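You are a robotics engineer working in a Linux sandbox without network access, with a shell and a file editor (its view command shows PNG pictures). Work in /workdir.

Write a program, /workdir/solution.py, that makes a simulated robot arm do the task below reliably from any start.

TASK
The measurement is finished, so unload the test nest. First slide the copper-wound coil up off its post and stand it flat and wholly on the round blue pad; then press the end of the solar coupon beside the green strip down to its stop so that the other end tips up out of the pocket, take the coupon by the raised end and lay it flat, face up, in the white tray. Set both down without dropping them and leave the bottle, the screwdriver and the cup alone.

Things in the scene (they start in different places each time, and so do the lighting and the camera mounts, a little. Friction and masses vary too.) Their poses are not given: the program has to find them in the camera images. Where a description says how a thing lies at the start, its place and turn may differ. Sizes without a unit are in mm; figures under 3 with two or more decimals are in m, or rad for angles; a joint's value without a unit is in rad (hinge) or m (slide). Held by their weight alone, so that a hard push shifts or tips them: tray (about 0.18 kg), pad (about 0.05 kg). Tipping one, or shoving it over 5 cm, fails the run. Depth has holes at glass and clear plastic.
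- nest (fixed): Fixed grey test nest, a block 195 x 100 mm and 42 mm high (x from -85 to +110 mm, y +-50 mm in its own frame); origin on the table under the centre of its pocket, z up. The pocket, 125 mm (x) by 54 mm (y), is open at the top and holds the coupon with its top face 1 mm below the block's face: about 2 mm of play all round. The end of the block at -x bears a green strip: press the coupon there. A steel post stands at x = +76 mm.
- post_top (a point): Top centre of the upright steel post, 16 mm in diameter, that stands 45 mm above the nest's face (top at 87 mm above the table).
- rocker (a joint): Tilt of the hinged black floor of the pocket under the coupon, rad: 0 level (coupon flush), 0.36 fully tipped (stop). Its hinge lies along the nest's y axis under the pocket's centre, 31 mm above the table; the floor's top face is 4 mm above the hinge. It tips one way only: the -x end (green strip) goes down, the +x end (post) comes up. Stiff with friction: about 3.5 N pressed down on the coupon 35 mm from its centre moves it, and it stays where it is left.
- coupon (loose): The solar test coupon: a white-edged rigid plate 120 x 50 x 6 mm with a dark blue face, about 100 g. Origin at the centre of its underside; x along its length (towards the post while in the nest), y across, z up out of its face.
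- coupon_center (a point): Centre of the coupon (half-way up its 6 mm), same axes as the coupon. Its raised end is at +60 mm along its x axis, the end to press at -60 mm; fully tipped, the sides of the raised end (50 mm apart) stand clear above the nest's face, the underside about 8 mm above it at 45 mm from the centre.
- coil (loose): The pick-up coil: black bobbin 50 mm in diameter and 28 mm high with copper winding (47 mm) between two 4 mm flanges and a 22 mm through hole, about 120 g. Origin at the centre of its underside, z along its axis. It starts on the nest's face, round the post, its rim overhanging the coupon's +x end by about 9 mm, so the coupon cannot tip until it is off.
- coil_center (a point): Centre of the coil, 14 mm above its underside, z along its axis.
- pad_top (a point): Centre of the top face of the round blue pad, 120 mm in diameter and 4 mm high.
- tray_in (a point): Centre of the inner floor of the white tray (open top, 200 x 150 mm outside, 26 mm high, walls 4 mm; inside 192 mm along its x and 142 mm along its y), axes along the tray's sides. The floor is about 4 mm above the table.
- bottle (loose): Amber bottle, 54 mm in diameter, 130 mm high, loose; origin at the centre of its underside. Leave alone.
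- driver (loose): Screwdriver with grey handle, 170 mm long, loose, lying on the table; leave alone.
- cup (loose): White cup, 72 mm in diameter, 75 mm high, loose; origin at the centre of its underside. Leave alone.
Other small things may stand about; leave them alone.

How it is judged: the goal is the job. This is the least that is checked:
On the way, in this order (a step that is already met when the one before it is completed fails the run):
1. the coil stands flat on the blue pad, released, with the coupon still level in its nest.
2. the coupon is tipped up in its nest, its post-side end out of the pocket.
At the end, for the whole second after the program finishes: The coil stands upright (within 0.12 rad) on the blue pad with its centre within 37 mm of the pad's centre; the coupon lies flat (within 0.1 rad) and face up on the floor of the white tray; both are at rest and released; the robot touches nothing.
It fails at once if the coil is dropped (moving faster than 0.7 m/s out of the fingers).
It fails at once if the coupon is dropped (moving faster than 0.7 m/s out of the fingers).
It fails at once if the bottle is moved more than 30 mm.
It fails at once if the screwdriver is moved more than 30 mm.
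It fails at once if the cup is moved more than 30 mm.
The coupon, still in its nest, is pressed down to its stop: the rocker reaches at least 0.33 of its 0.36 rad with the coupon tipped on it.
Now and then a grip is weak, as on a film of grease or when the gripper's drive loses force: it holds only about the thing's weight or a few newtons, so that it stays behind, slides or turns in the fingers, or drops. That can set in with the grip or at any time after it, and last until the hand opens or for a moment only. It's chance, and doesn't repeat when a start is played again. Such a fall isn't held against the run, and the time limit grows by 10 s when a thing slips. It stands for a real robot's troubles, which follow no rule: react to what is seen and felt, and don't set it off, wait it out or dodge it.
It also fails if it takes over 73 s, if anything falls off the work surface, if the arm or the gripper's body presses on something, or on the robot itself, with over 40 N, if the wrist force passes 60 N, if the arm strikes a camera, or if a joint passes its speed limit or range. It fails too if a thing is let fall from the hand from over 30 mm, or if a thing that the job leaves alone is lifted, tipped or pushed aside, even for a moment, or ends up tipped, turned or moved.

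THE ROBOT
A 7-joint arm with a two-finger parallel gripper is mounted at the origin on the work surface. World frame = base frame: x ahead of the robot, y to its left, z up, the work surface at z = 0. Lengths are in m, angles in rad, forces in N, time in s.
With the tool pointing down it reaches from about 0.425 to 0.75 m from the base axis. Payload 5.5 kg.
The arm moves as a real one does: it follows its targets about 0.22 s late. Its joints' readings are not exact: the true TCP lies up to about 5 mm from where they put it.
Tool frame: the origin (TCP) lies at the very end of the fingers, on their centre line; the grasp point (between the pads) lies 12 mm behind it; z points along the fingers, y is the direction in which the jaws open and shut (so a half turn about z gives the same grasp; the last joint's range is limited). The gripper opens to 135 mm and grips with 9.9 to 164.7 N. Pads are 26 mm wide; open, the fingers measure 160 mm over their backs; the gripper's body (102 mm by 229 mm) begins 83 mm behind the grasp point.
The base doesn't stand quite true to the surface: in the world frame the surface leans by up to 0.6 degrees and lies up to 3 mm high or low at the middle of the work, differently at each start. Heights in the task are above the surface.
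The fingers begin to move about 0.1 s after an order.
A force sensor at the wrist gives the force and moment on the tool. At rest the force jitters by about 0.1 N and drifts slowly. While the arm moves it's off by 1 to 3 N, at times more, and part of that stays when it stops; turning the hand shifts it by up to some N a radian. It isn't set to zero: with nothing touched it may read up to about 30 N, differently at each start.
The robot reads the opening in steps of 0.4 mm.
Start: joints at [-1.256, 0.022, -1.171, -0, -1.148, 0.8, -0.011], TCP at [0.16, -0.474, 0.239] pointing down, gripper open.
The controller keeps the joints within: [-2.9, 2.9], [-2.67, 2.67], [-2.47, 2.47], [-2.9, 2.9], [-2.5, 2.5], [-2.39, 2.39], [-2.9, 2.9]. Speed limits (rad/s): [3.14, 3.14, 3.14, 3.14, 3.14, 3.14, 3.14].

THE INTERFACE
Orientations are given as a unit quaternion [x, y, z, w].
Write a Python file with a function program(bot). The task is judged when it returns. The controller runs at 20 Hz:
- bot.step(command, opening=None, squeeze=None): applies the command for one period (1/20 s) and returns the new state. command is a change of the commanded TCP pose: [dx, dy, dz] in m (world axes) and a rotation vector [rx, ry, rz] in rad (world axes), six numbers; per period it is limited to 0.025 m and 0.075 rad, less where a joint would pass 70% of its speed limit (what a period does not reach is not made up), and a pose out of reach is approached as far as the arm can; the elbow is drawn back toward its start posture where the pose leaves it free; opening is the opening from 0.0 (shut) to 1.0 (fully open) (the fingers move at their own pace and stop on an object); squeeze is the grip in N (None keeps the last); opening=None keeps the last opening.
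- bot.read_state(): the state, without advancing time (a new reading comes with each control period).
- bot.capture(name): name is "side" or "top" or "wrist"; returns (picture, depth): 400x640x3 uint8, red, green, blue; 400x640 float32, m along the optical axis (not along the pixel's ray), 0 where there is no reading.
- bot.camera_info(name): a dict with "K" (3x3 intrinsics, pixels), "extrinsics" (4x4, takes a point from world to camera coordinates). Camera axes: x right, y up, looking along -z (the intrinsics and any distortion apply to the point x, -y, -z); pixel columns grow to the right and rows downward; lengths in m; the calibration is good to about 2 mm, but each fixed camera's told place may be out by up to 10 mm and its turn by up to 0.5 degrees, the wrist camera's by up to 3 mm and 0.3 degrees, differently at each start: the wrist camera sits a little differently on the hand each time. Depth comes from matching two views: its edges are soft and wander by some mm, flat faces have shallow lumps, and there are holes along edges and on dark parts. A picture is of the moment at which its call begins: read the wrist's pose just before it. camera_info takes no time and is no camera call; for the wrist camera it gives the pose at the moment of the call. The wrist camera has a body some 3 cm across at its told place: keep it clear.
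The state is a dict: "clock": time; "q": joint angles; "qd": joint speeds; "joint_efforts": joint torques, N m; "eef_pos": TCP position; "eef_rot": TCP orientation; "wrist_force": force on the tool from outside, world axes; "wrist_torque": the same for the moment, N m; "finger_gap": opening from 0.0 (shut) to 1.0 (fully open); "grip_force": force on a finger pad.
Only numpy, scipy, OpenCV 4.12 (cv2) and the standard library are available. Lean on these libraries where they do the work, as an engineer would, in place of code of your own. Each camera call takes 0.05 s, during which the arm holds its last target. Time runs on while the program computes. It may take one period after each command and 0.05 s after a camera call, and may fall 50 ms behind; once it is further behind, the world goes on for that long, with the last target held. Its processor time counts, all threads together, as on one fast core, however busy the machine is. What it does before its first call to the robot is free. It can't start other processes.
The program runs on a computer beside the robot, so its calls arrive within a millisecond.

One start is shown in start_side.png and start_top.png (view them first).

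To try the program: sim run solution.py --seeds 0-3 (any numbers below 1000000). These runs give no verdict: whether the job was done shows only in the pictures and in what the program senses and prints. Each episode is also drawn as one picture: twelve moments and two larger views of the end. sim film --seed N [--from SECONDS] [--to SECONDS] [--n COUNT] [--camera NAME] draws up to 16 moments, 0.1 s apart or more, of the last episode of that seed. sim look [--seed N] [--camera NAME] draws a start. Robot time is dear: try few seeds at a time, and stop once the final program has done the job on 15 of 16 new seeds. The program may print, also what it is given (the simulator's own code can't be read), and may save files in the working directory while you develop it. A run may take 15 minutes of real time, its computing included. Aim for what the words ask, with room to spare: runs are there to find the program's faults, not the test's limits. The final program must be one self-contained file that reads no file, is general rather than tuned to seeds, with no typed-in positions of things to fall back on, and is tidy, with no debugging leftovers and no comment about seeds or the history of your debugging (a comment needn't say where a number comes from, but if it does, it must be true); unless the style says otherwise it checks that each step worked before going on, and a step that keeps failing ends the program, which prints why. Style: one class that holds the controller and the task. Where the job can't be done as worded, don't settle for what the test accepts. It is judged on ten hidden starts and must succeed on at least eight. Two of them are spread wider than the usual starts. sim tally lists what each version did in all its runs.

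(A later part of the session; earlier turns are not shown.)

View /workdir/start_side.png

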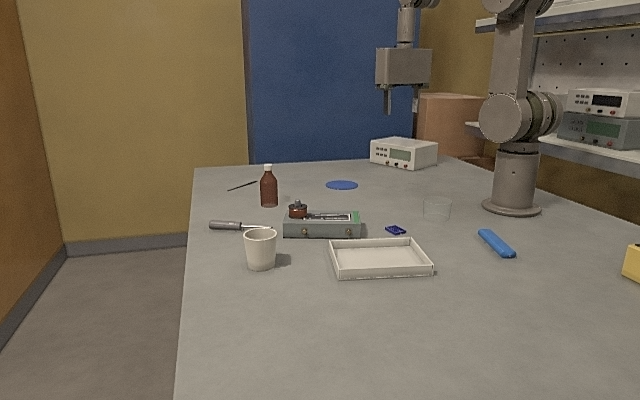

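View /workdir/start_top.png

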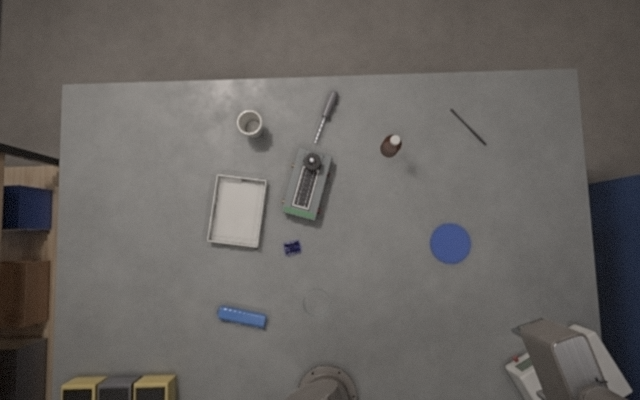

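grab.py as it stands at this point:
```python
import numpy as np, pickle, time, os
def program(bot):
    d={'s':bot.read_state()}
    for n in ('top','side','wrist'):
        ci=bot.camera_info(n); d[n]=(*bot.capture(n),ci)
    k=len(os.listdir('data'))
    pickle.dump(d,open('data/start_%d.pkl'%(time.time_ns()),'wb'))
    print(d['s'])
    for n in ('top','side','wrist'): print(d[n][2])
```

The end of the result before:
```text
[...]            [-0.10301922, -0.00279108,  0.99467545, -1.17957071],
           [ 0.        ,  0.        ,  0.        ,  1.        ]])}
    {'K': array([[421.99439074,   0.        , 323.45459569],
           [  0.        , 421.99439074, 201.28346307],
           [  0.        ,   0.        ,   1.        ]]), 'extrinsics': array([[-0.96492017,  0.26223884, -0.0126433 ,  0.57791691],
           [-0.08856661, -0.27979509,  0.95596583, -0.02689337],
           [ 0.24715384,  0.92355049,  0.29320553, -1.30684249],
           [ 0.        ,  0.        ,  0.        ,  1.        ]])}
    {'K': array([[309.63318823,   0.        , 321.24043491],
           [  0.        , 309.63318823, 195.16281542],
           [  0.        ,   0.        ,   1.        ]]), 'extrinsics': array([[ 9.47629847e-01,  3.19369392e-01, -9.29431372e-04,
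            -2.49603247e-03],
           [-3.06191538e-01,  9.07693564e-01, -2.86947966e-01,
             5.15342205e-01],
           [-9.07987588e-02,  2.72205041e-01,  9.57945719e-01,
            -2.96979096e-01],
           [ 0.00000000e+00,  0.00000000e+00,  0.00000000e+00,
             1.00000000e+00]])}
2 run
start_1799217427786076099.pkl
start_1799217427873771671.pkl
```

```bash
cd /workdir; cat > util.py <<'E'
import numpy as np,cv2,pickle,glob
from scipy.spatial.transform import Rotation as R
def cloud(dep,ci):
    K=ci['K'];T=np.linalg.inv(ci['extrinsics'])
    v,u=np.mgrid[:400,:640]
    P=np.stack([(u-K[0,2])/K[0,0]*dep,-(v-K[1,2])/K[1,1]*dep,-dep],-1)
    return P@T[:3,:3].T+T[:3,3]
def hm(dep,ci,lo=-.01,hi=.09):
    z=cloud(dep,ci)[...,2]
    im=cv2.applyColorMap(np.clip((z-lo)/(hi-lo)*255,0,255).astype('u1'),cv2.COLORMAP_TURBO);im[dep==0]=0
    return im
E
python3 -c "
from util import *
np.set_printoptions(precision=4,suppress=True)
f=sorted(glob.glob('data/start*'))
rows=[]
for x in f:
  d=pickle.load(open(x,'rb'))
  rows.append(np.hstack([hm(*d[n][1:]) for n in ('top','side','wrist')]))
  s=d['s'];T=np.eye(4);T[:3,:3]=R.from_quat(s['eef_rot']).as_matrix();T[:3,3]=s['eef_pos']
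  print(T);print(np.linalg.inv(T)@np.linalg.inv(d['wrist'][2]['extrinsics']))
  for n in ('top','side'):print(np.linalg.inv(d[n][2]['extrinsics'])[:3,3])
cv2.imwrite('m.png',np.vstack(rows))
"
```

View /workdir/m.png

```text
[[-0.3201  0.9474 -0.0003  0.1599]
 [ 0.9474  0.3201  0.0013 -0.4733]
 [ 0.0013  0.0001 -1.      0.238 ]
 [ 0.      0.      0.      1.    ]]
[[-0.0008  0.9576  0.2882  0.0914]
 [ 1.      0.0004  0.0012  0.0026]
 [ 0.001   0.2882 -0.9576 -0.1943]
 [ 0.      0.      0.      1.    ]]
[ 0.4817 -0.0337  1.2183]
[0.8752 1.0314 0.4129]
[[-0.3201  0.9474 -0.0003  0.1599]
 [ 0.9474  0.3201  0.0013 -0.4733]
 [ 0.0013  0.0001 -1.      0.238 ]
 [ 0.      0.      0.      1.    ]]
[[-0.0008  0.9576  0.2882  0.0914]
 [ 1.      0.0004  0.0012  0.0026]
 [ 0.001   0.2882 -0.9576 -0.1943]
 [ 0.      0.      0.      1.    ]]
[ 0.4692 -0.0141  1.2344]
[0.8783 1.0479 0.4162]
```

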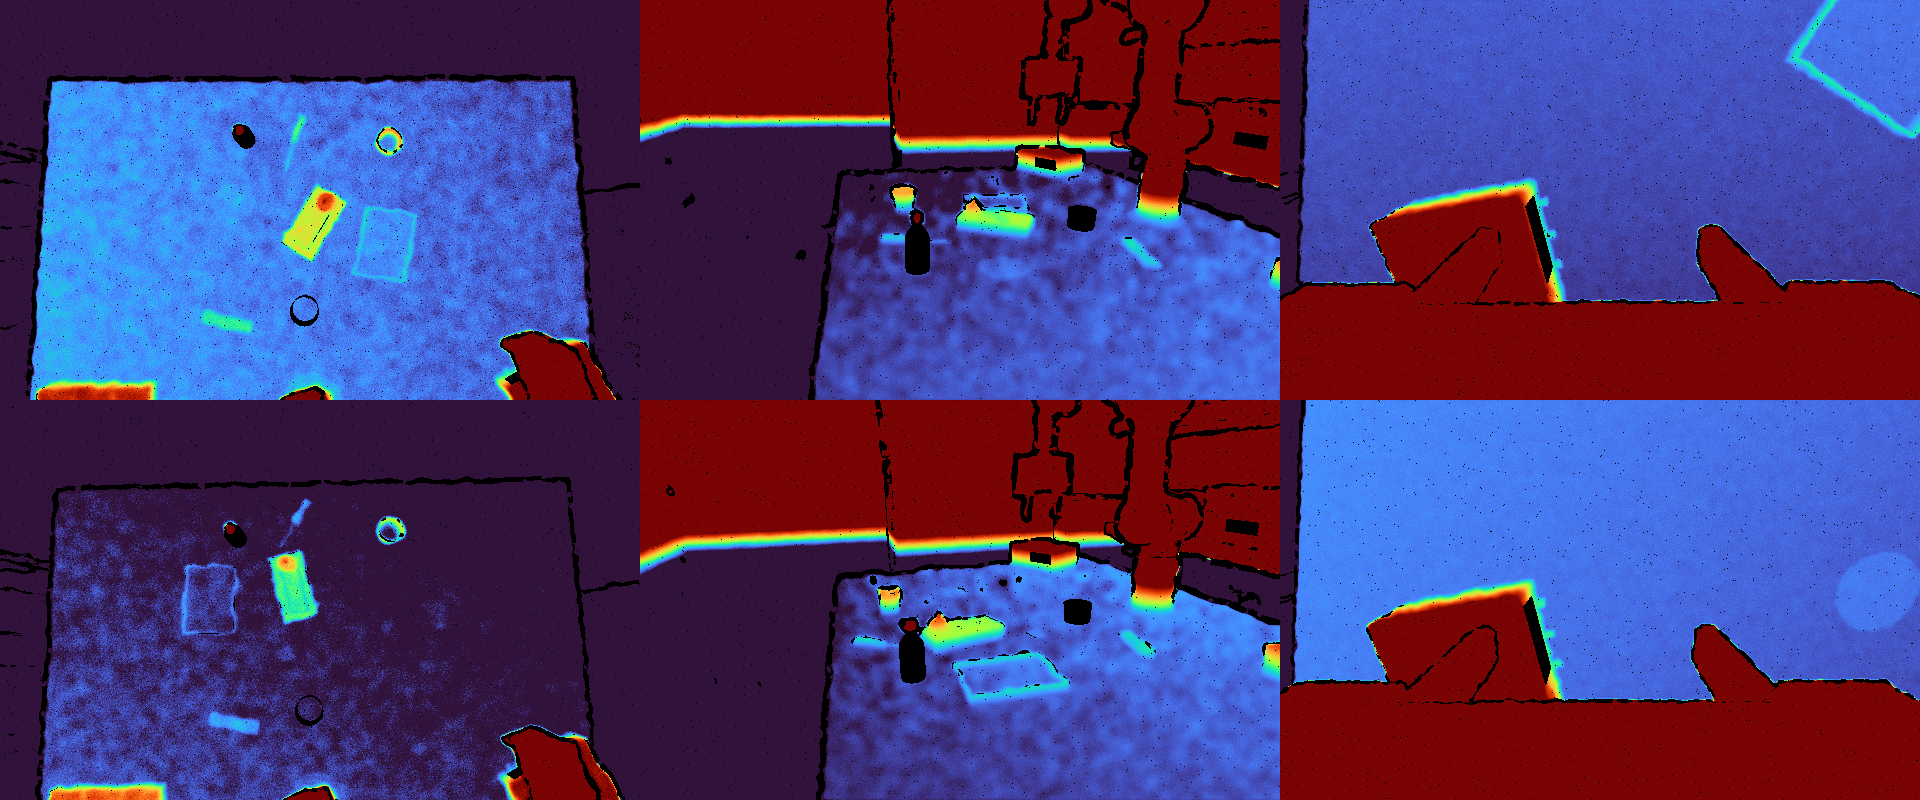

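```bash
cd /workdir; cat > grab.py <<'E'
import numpy as np, pickle, time, cv2
from scipy.spatial.transform import Rotation as R
def cloud(dep,ci):
    K=ci['K'];T=np.linalg.inv(ci['extrinsics'])
    v,u=np.mgrid[:400,:640]
    P=np.stack([(u-K[0,2])/K[0,0]*dep,-(v-K[1,2])/K[1,1]*dep,-dep],-1)
    return P@T[:3,:3].T+T[:3,3]
def down(yaw,tilt=0): 
    return R.from_euler('z',yaw)*R.from_euler('y',-tilt)*R.from_matrix(np.diag([-1.,1,-1]))
def program(bot):
    s=bot.read_state(); log=[]; d={'s':s,'log':log,'views':[]}
    for n in ('top','side','wrist'):
        ci=bot.camera_info(n); d[n]=(*bot.capture(n),ci)
    im,dep,ci=d['top'];P=cloud(dep,ci)
    m=(dep>0)&(P[...,0]>.3)&(P[...,0]<.8)&(abs(P[...,1])<.55)
    A=np.dstack([P[...,:2],np.ones((400,640))]);k=m
    for t in (.02,.008,.005):
        c=np.linalg.lstsq(A[k],P[k][:,2],rcond=None)[0];h=P[...,2]-A@c;k=m&(abs(h)<t)
    n,l,st,_=cv2.connectedComponentsWithStats((m&(h>.03)).astype('u1'));i=1+np.argmax(st[1:,4])
    Q=P[l==i][:,:2];c0=Q.mean(0);ax=np.linalg.svd(Q-c0,full_matrices=False)[2][0];ax*=np.sign(ax[0]);yaw=np.arctan2(ax[1],ax[0])
    f=im.astype(float);b=m&(f[...,2]>1.4*f[...,0])&(h<.012)
    n,l,st,_=cv2.connectedComponentsWithStats(b.astype('u1'));i=1+np.argmax(st[1:,4]);pad=P[l==i][:,:2].mean(0)
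    n,l,st,_=cv2.connectedComponentsWithStats((m&(h>.007)&(h<.03)).astype('u1'));i=1+np.argmax(st[1:,2]*st[1:,3]*(np.hypot(*(np.array([P[l==j][:,:2].mean(0) for j in range(1,n)])-c0).T)>.1));tray=P[l==i][:,:2].mean(0)
    print(c0,yaw,pad,tray)
    cur=[s['eef_pos'].copy(),R.from_quat(s['eef_rot'])]
    def go(p,r,op=None,v=.3,wait=12):
        p=np.array(p);dp=p-cur[0];dr=(r*cur[1].inv()).as_rotvec()
        n=int(max(np.linalg.norm(dp)/v,np.linalg.norm(dr)/.8,.3)*20*1.5)
        u=np.linspace(0,1,n+1);u=3*u*u-2*u**3
        for du in list(np.diff(u))+[0]*wait:
            cur[0]=cur[0]+dp*du
            s=bot.step(np.r_[dp*du,dr*du],opening=op);log.append((cur[0].copy(),s))
        cur[1]=r
        print(np.round(s['eef_pos']-p,4),np.round((R.from_quat(s['eef_rot'])*r.inv()).as_rotvec(),4),s['q'].round(2),s['wrist_force'].round(1))
    def view():
        s=bot.read_state();ci=bot.camera_info('wrist');d['views'].append((*bot.capture('wrist'),ci,s))
    go([*(c0+ax*.04),.2],down(yaw));view()
    go([*(c0+ax*.06),.12],down(yaw));view()
    go([*(c0+ax*.06),.12],down(yaw),0.0,wait=25);view()
    go([*(c0+ax*.03),.12],down(yaw,.36),.5);view()
    go([*pad,.17],down(0),.5);view()
    go([*tray,.17],down(0),.5);view()
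    pickle.dump(d,open('data/views_%d.pkl'%(time.time_ns()),'wb'))
E
sim run grab.py --seeds 0-2; python3 -c "
from util import *
f=sorted(glob.glob('data/views*'))
d=pickle.load(open(f[0],'rb'))
V=d['views']
cv2.imwrite('m.png',np.vstack([np.hstack([v[0][...,::-1] for v in V[:3]]),np.hstack([hm(*v[1:3]) for v in V[:3]]),np.hstack([v[0][...,::-1] for v in V[3:]]),np.hstack([hm(*v[1:3]) for v in V[3:]])]))
"
```

View /workdir/m.png

```text
seed 0: ran (14.09 s, 0.09 s of it while the program computed)
  peaks (forces smoothed over 0.04 s; joint_speed as a share of its limit): {'wrist_N': 2.42, 'joint_speed': 0.31}
  printed:
    [ 0.51576205 -0.00383138] -0.5776149150980753 [0.5793898  0.22918503] [ 0.45483739 -0.21197801]
    [ 0.     -0.      0.0005] [ 0.     -0.0011 -0.    ] [-0.06  0.15 -1.13  0.   -1.07  0.79  0.52] [  0.2   7.  -12.6]
    [ 0.0001 -0.0007  0.001 ] [-0.0015 -0.0012 -0.0002] [-0.07  0.19 -1.24 -0.   -1.03  0.67  0.5 ] [  0.3   7.  -12.6]
    [ 0.0002 -0.0007  0.0005] [-0.0015 -0.0012 -0.0001] [-0.07  0.19 -1.24 -0.   -1.03  0.67  0.5 ] [  0.3   6.9 -12.4]
    [ 0.0002 -0.0003 -0.    ] [ 0.0002  0.0002 -0.0003] [ 0.2  -0.24 -1.73 -0.25 -1.08  0.31  0.79] [  0.9   6.9 -14. ]
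    [ 0.0001 -0.0009  0.0006] [-0.0007 -0.0019 -0.0008] [ 0.37  0.35 -0.98 -0.   -0.96  0.85  0.37] [ -1.7   4.6 -12.1]
    [0.0005 0.0001 0.0005] [ 0.0002 -0.0023  0.0004] [-0.45  0.01 -1.33  0.   -1.13  0.68 -0.45] [ -1.7   5.  -12.3]
seed 1: ran (17.26 s, 0.11 s of it while the program computed)
  peaks (forces smoothed over 0.04 s; joint_speed as a share of its limit): {'wrist_N': 2.46, 'joint_speed': 0.41}
  printed:
    [0.61260352 0.07782666] 0.22788685035282505 [ 0.54512334 -0.37033206] [0.59671883 0.3483059 ]
    [ 0.     -0.0005  0.0006] [ 0.0002 -0.0014 -0.0002] [ 0.12  0.46 -0.79  0.   -0.91  0.98 -0.1 ] [ 1.8 -2.2 -3.3]
    [ 0.0001 -0.0003  0.001 ] [ 0.0003 -0.0016  0.0003] [ 0.13  0.51 -0.89  0.   -0.87  0.87 -0.1 ] [ 1.8 -2.3 -3.1]
    [-0.0005 -0.0004  0.0001] [ 0.0001 -0.0001 -0.    ] [ 0.13  0.51 -0.89  0.   -0.87  0.87 -0.1 ] [ 2.  -2.5 -2.9]
    [-0.     -0.0001 -0.0001] [-0.0007  0.0005  0.0003] [ 0.08 -0.02 -1.54  0.05 -0.95  0.32 -0.16] [ 0.8 -2.7 -2.1]
    [0.0002 0.0001 0.0006] [ 0.0004 -0.0016  0.0004] [-0.61  0.46 -0.85  0.   -0.91  0.92 -0.61] [ 2.5 -3.2 -3.1]
    [ 0.0003 -0.0006  0.0006] [-0.0003 -0.0016 -0.0003] [ 0.52  0.56 -0.74 -0.   -0.85  1.    0.52] [ 2.1 -2.9 -3.4]
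seed 2: ran (15.45 s, 0.1 s of it while the program computed)
  peaks (forces smoothed over 0.04 s; joint_speed as a share of its limit): {'wrist_N': 2.42, 'joint_speed': 0.35}
  printed:
    [0.51198656 0.07531267] -0.09929316454198445 [0.48414491 0.30663045] [ 0.67600222 -0.3149777 ]
    [ 0.     -0.0002  0.0006] [ 0.0002 -0.0012 -0.0001] [ 0.12  0.16 -1.11  0.   -1.06  0.8   0.22] [ -0.5  -1.5 -10.3]
    [ 0.0001 -0.      0.001 ] [ 0.0002 -0.0015  0.0001] [ 0.11  0.22 -1.22  0.   -1.02  0.69  0.21] [ -0.6  -1.4 -10.6]
    [ 0.0004 -0.0009  0.0005] [-0.0012 -0.0018 -0.0002] [ 0.11  0.22 -1.22 -0.   -1.02  0.68  0.21] [ -0.5  -1.5 -10.5]
    [ 0.0001 -0.0007 -0.    ] [-0.0002  0.0004 -0.0004] [ 0.24 -0.3  -1.77 -0.12 -1.08  0.25  0.34] [ -0.7  -1.3 -10.3]
    [ 0.0003 -0.0011  0.0005] [-0.0009 -0.0021 -0.0005] [ 0.55  0.2  -1.13 -0.   -1.03  0.77  0.55] [ -0.5  -1.5 -10.8]
    [ 0.0005 -0.0001  0.0009] [-0.0001 -0.0023  0.0003] [-0.44  0.75 -0.5   0.   -0.7   1.18 -0.44] [ -0.2  -1.3 -10.7]
seed 0 drawn, picture: /workdir/pics/film_5_0.png
seed 1 drawn, picture: /workdir/pics/film_5_1.png
seed 2 drawn, picture: /workdir/pics/film_5_2.png
3 run
```

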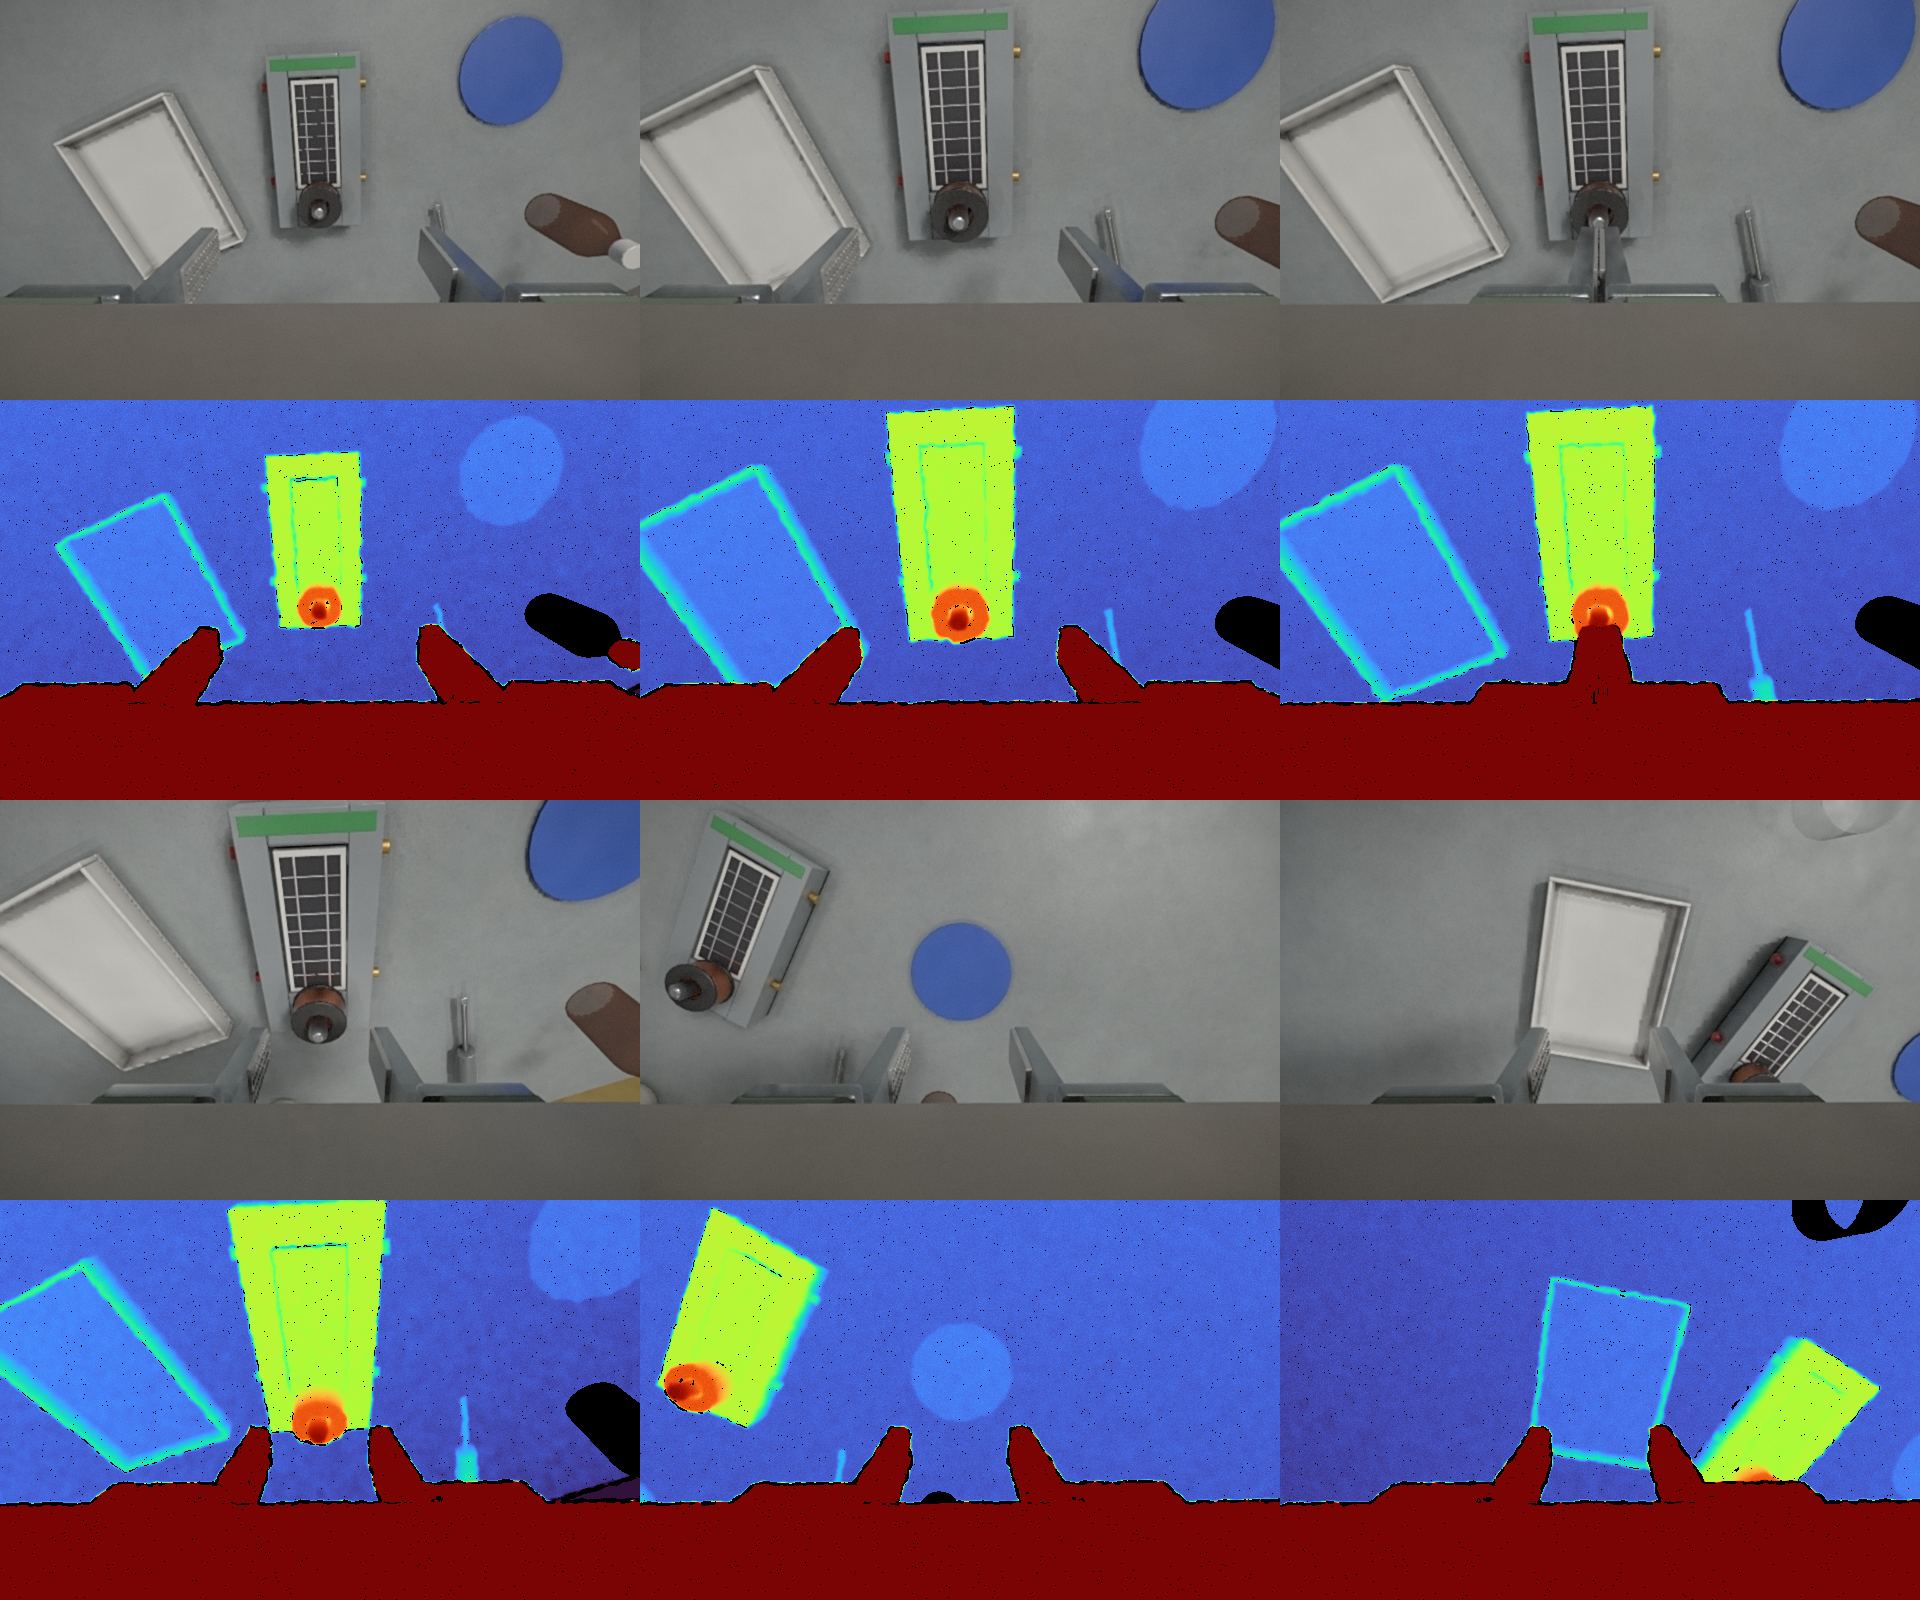

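View /workdir/pics/film_5_2.png

```bash
cd /workdir; cat > an.py <<'E'
from util import *
from scipy.optimize import least_squares
np.set_printoptions(precision=4,suppress=True,linewidth=200)
D=[pickle.load(open(f,'rb')) for f in sorted(glob.glob('data/views*'))]
S=[s for d in D for _,s in d['log']][::4]
q=np.array([s['q'] for s in S]);p=np.array([s['eef_pos'] for s in S]);r=R.from_quat([s['eef_rot'] for s in S])
import itertools
best=[]
for ax in [('z','y','y','z','y','y','z'),('z','y','y','x','y','y','z')]:
 for sg in itertools.product([1,-1],repeat=6):
  sg=(1,)+sg
  for off in (0,np.pi/2,-np.pi/2,np.pi):
   M=R.identity()
   for i in range(7):
     M=M*R.from_euler(ax[i],(q[:,i]*sg[i]+(off if i==2 else 0))[:,None])
     if i==5:
      for off2 in (0,np.pi/2,-np.pi/2,np.pi):
        M2=M*R.from_euler('y',off2)*R.from_euler('z',(q[:,6]*sg[6])[:,None])
        e=M2.inv()*r; best.append(((e*e[0].inv()).magnitude().max(),ax,sg,off,off2))
best.sort();print(best[:4])
# lag
L=D[0]['log']
c=np.array([a for a,_ in L]);pp=np.array([s['eef_pos'] for _,s in L])
for k in range(2,7):print(k,np.abs(c[:-k]-pp[k:]).max())
print(np.array([s['wrist_force'] for _,s in L])[:110:3])
print([round(s['finger_gap'],3) for _,s in L if s['finger_gap']<.99][:40])
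out=[]
for d in D:
  row=[]
  for v in (d['views'][2],d['views'][4]):
    s=v[3];Rm=R.from_quat(s['eef_rot']).as_matrix()
    im=v[0][...,::-1].copy();K=v[2]['K'];E=v[2]['extrinsics']
    big=cv2.resize(im[205:305,240:400],None,fx=6,fy=6,interpolation=cv2.INTER_CUBIC)
    g=s['finger_gap']*.135/2
    for x in (-.013,.013):
      for y in (-g,g):
        w=E@np.r_[s['eef_pos']+Rm@[x,y,0],1];u=K@[w[0],-w[1],-w[2]];u=u[:2]/u[2]
        cv2.circle(big,(int((u[0]-240+.5)*6),int((u[1]-205+.5)*6)),3,(0,0,255),-1)
    row.append(big)
  out.append(np.hstack(row))
cv2.imwrite('m.png',np.vstack(out))
E
python3 an.py
```

View /workdir/m.png

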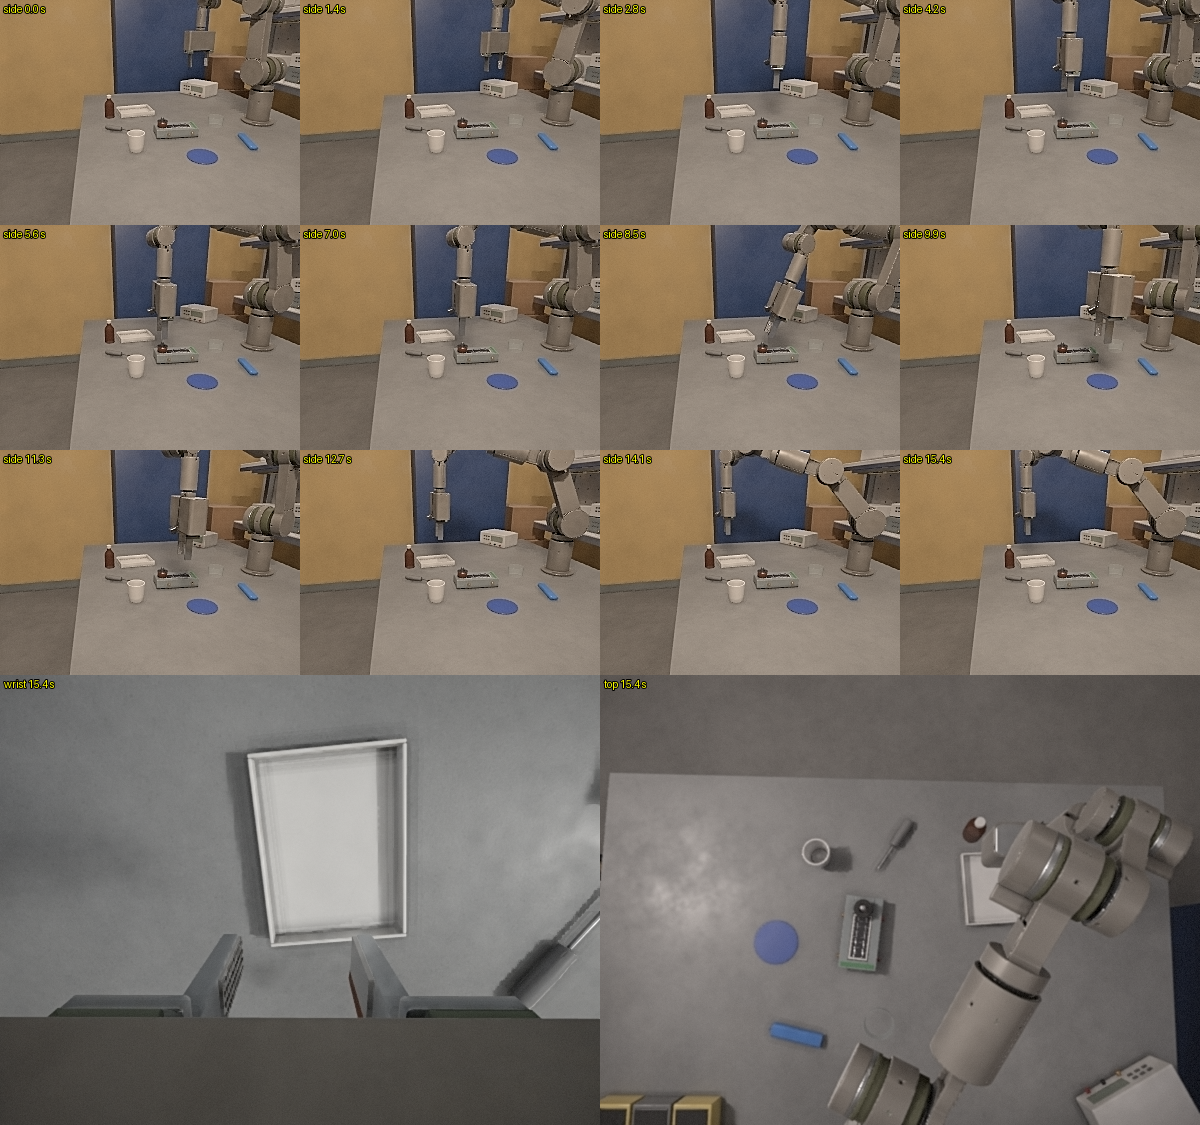

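```text
[(np.float64(5.022296828794479e-16), ('z', 'y', 'y', 'x', 'y', 'y', 'z'), (1, 1, -1, 1, -1, 1, 1), -1.5707963267948966, 1.5707963267948966), (np.float64(6.563540460617285e-16), ('z', 'y', 'y', 'x', 'y', 'y', 'z'), (1, 1, -1, 1, -1, 1, -1), -1.5707963267948966, -1.5707963267948966), (np.float64(7.60553271072618e-16), ('z', 'y', 'y', 'x', 'y', 'y', 'z'), (1, 1, -1, -1, -1, 1, -1), 1.5707963267948966, 1.5707963267948966), (np.float64(7.669535705009227e-16), ('z', 'y', 'y', 'x', 'y', 'y', 'z'), (1, 1, -1, -1, -1, 1, 1), 1.5707963267948966, -1.5707963267948966)]
2 0.03611414779682921
3 0.0217193982668457
4 0.009163125348700563
5 0.01319851123921216
6 0.027659359318812356
[[  3.9641   7.2734 -12.4142]
 [  3.7458   7.3309 -12.3138]
 [  2.7242   7.2253 -12.4376]
 [  2.1332   6.7056 -12.6085]
 [  2.8668   6.6621 -13.5167]
 [  3.2977   7.7942 -12.0572]
 [  3.3382   7.2347 -12.6444]
 [  2.2048   7.8183 -13.7777]
 [  3.1428   8.1085 -12.2418]
 [  3.0334   7.6493 -10.708 ]
 [  1.229    7.823  -13.097 ]
 [  3.1205   7.6322 -11.2691]
 [  1.4258   7.9912 -13.1316]
 [  1.9297   6.8066 -12.2383]
 [  1.0666   6.6867 -13.0027]
 [ -0.3558   7.2551 -12.3225]
 [  0.4656   7.3856 -12.7319]
 [  0.7214   7.1616 -12.3843]
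 [  0.6518   6.356  -12.3442]
 [  0.6976   7.1935 -12.4614]
 [  0.7537   7.3345 -12.6282]
 [  0.1877   7.0969 -12.385 ]
 [  0.0539   7.3475 -12.6016]
 [  0.0508   7.026  -12.6537]
 [ -0.0568   7.1139 -12.6827]
 [ -0.5867   6.788   -9.8126]
 [  0.8064   6.5972 -11.5804]
 [  0.0116   7.5348 -14.2818]
 [  0.7076   7.3613 -13.2074]
 [  0.1227   6.8001 -12.5691]
 [  0.2877   7.0467 -12.5078]
 [  0.174    6.8892 -12.6069]
 [  0.184    6.8505 -12.4979]
 [  0.2322   6.9165 -12.4077]
 [  0.3119   6.9058 -12.4223]
 [  0.2298   6.9673 -12.5503]
 [  0.2734   6.8459 -12.3774]]
[0.966, 0.906, 0.838, 0.764, 0.691, 0.617, 0.541, 0.467, 0.393, 0.317, 0.243, 0.169, 0.093, 0.033, 0.011, 0.005, 0.003, 0.003, 0.003, 0.003, 0.003, 0.003, 0.003, 0.003, 0.003, 0.003, 0.003, 0.003, 0.003, 0.003, 0.003, 0.003, 0.003, 0.003, 0.035, 0.096, 0.167, 0.238, 0.311, 0.388]
```

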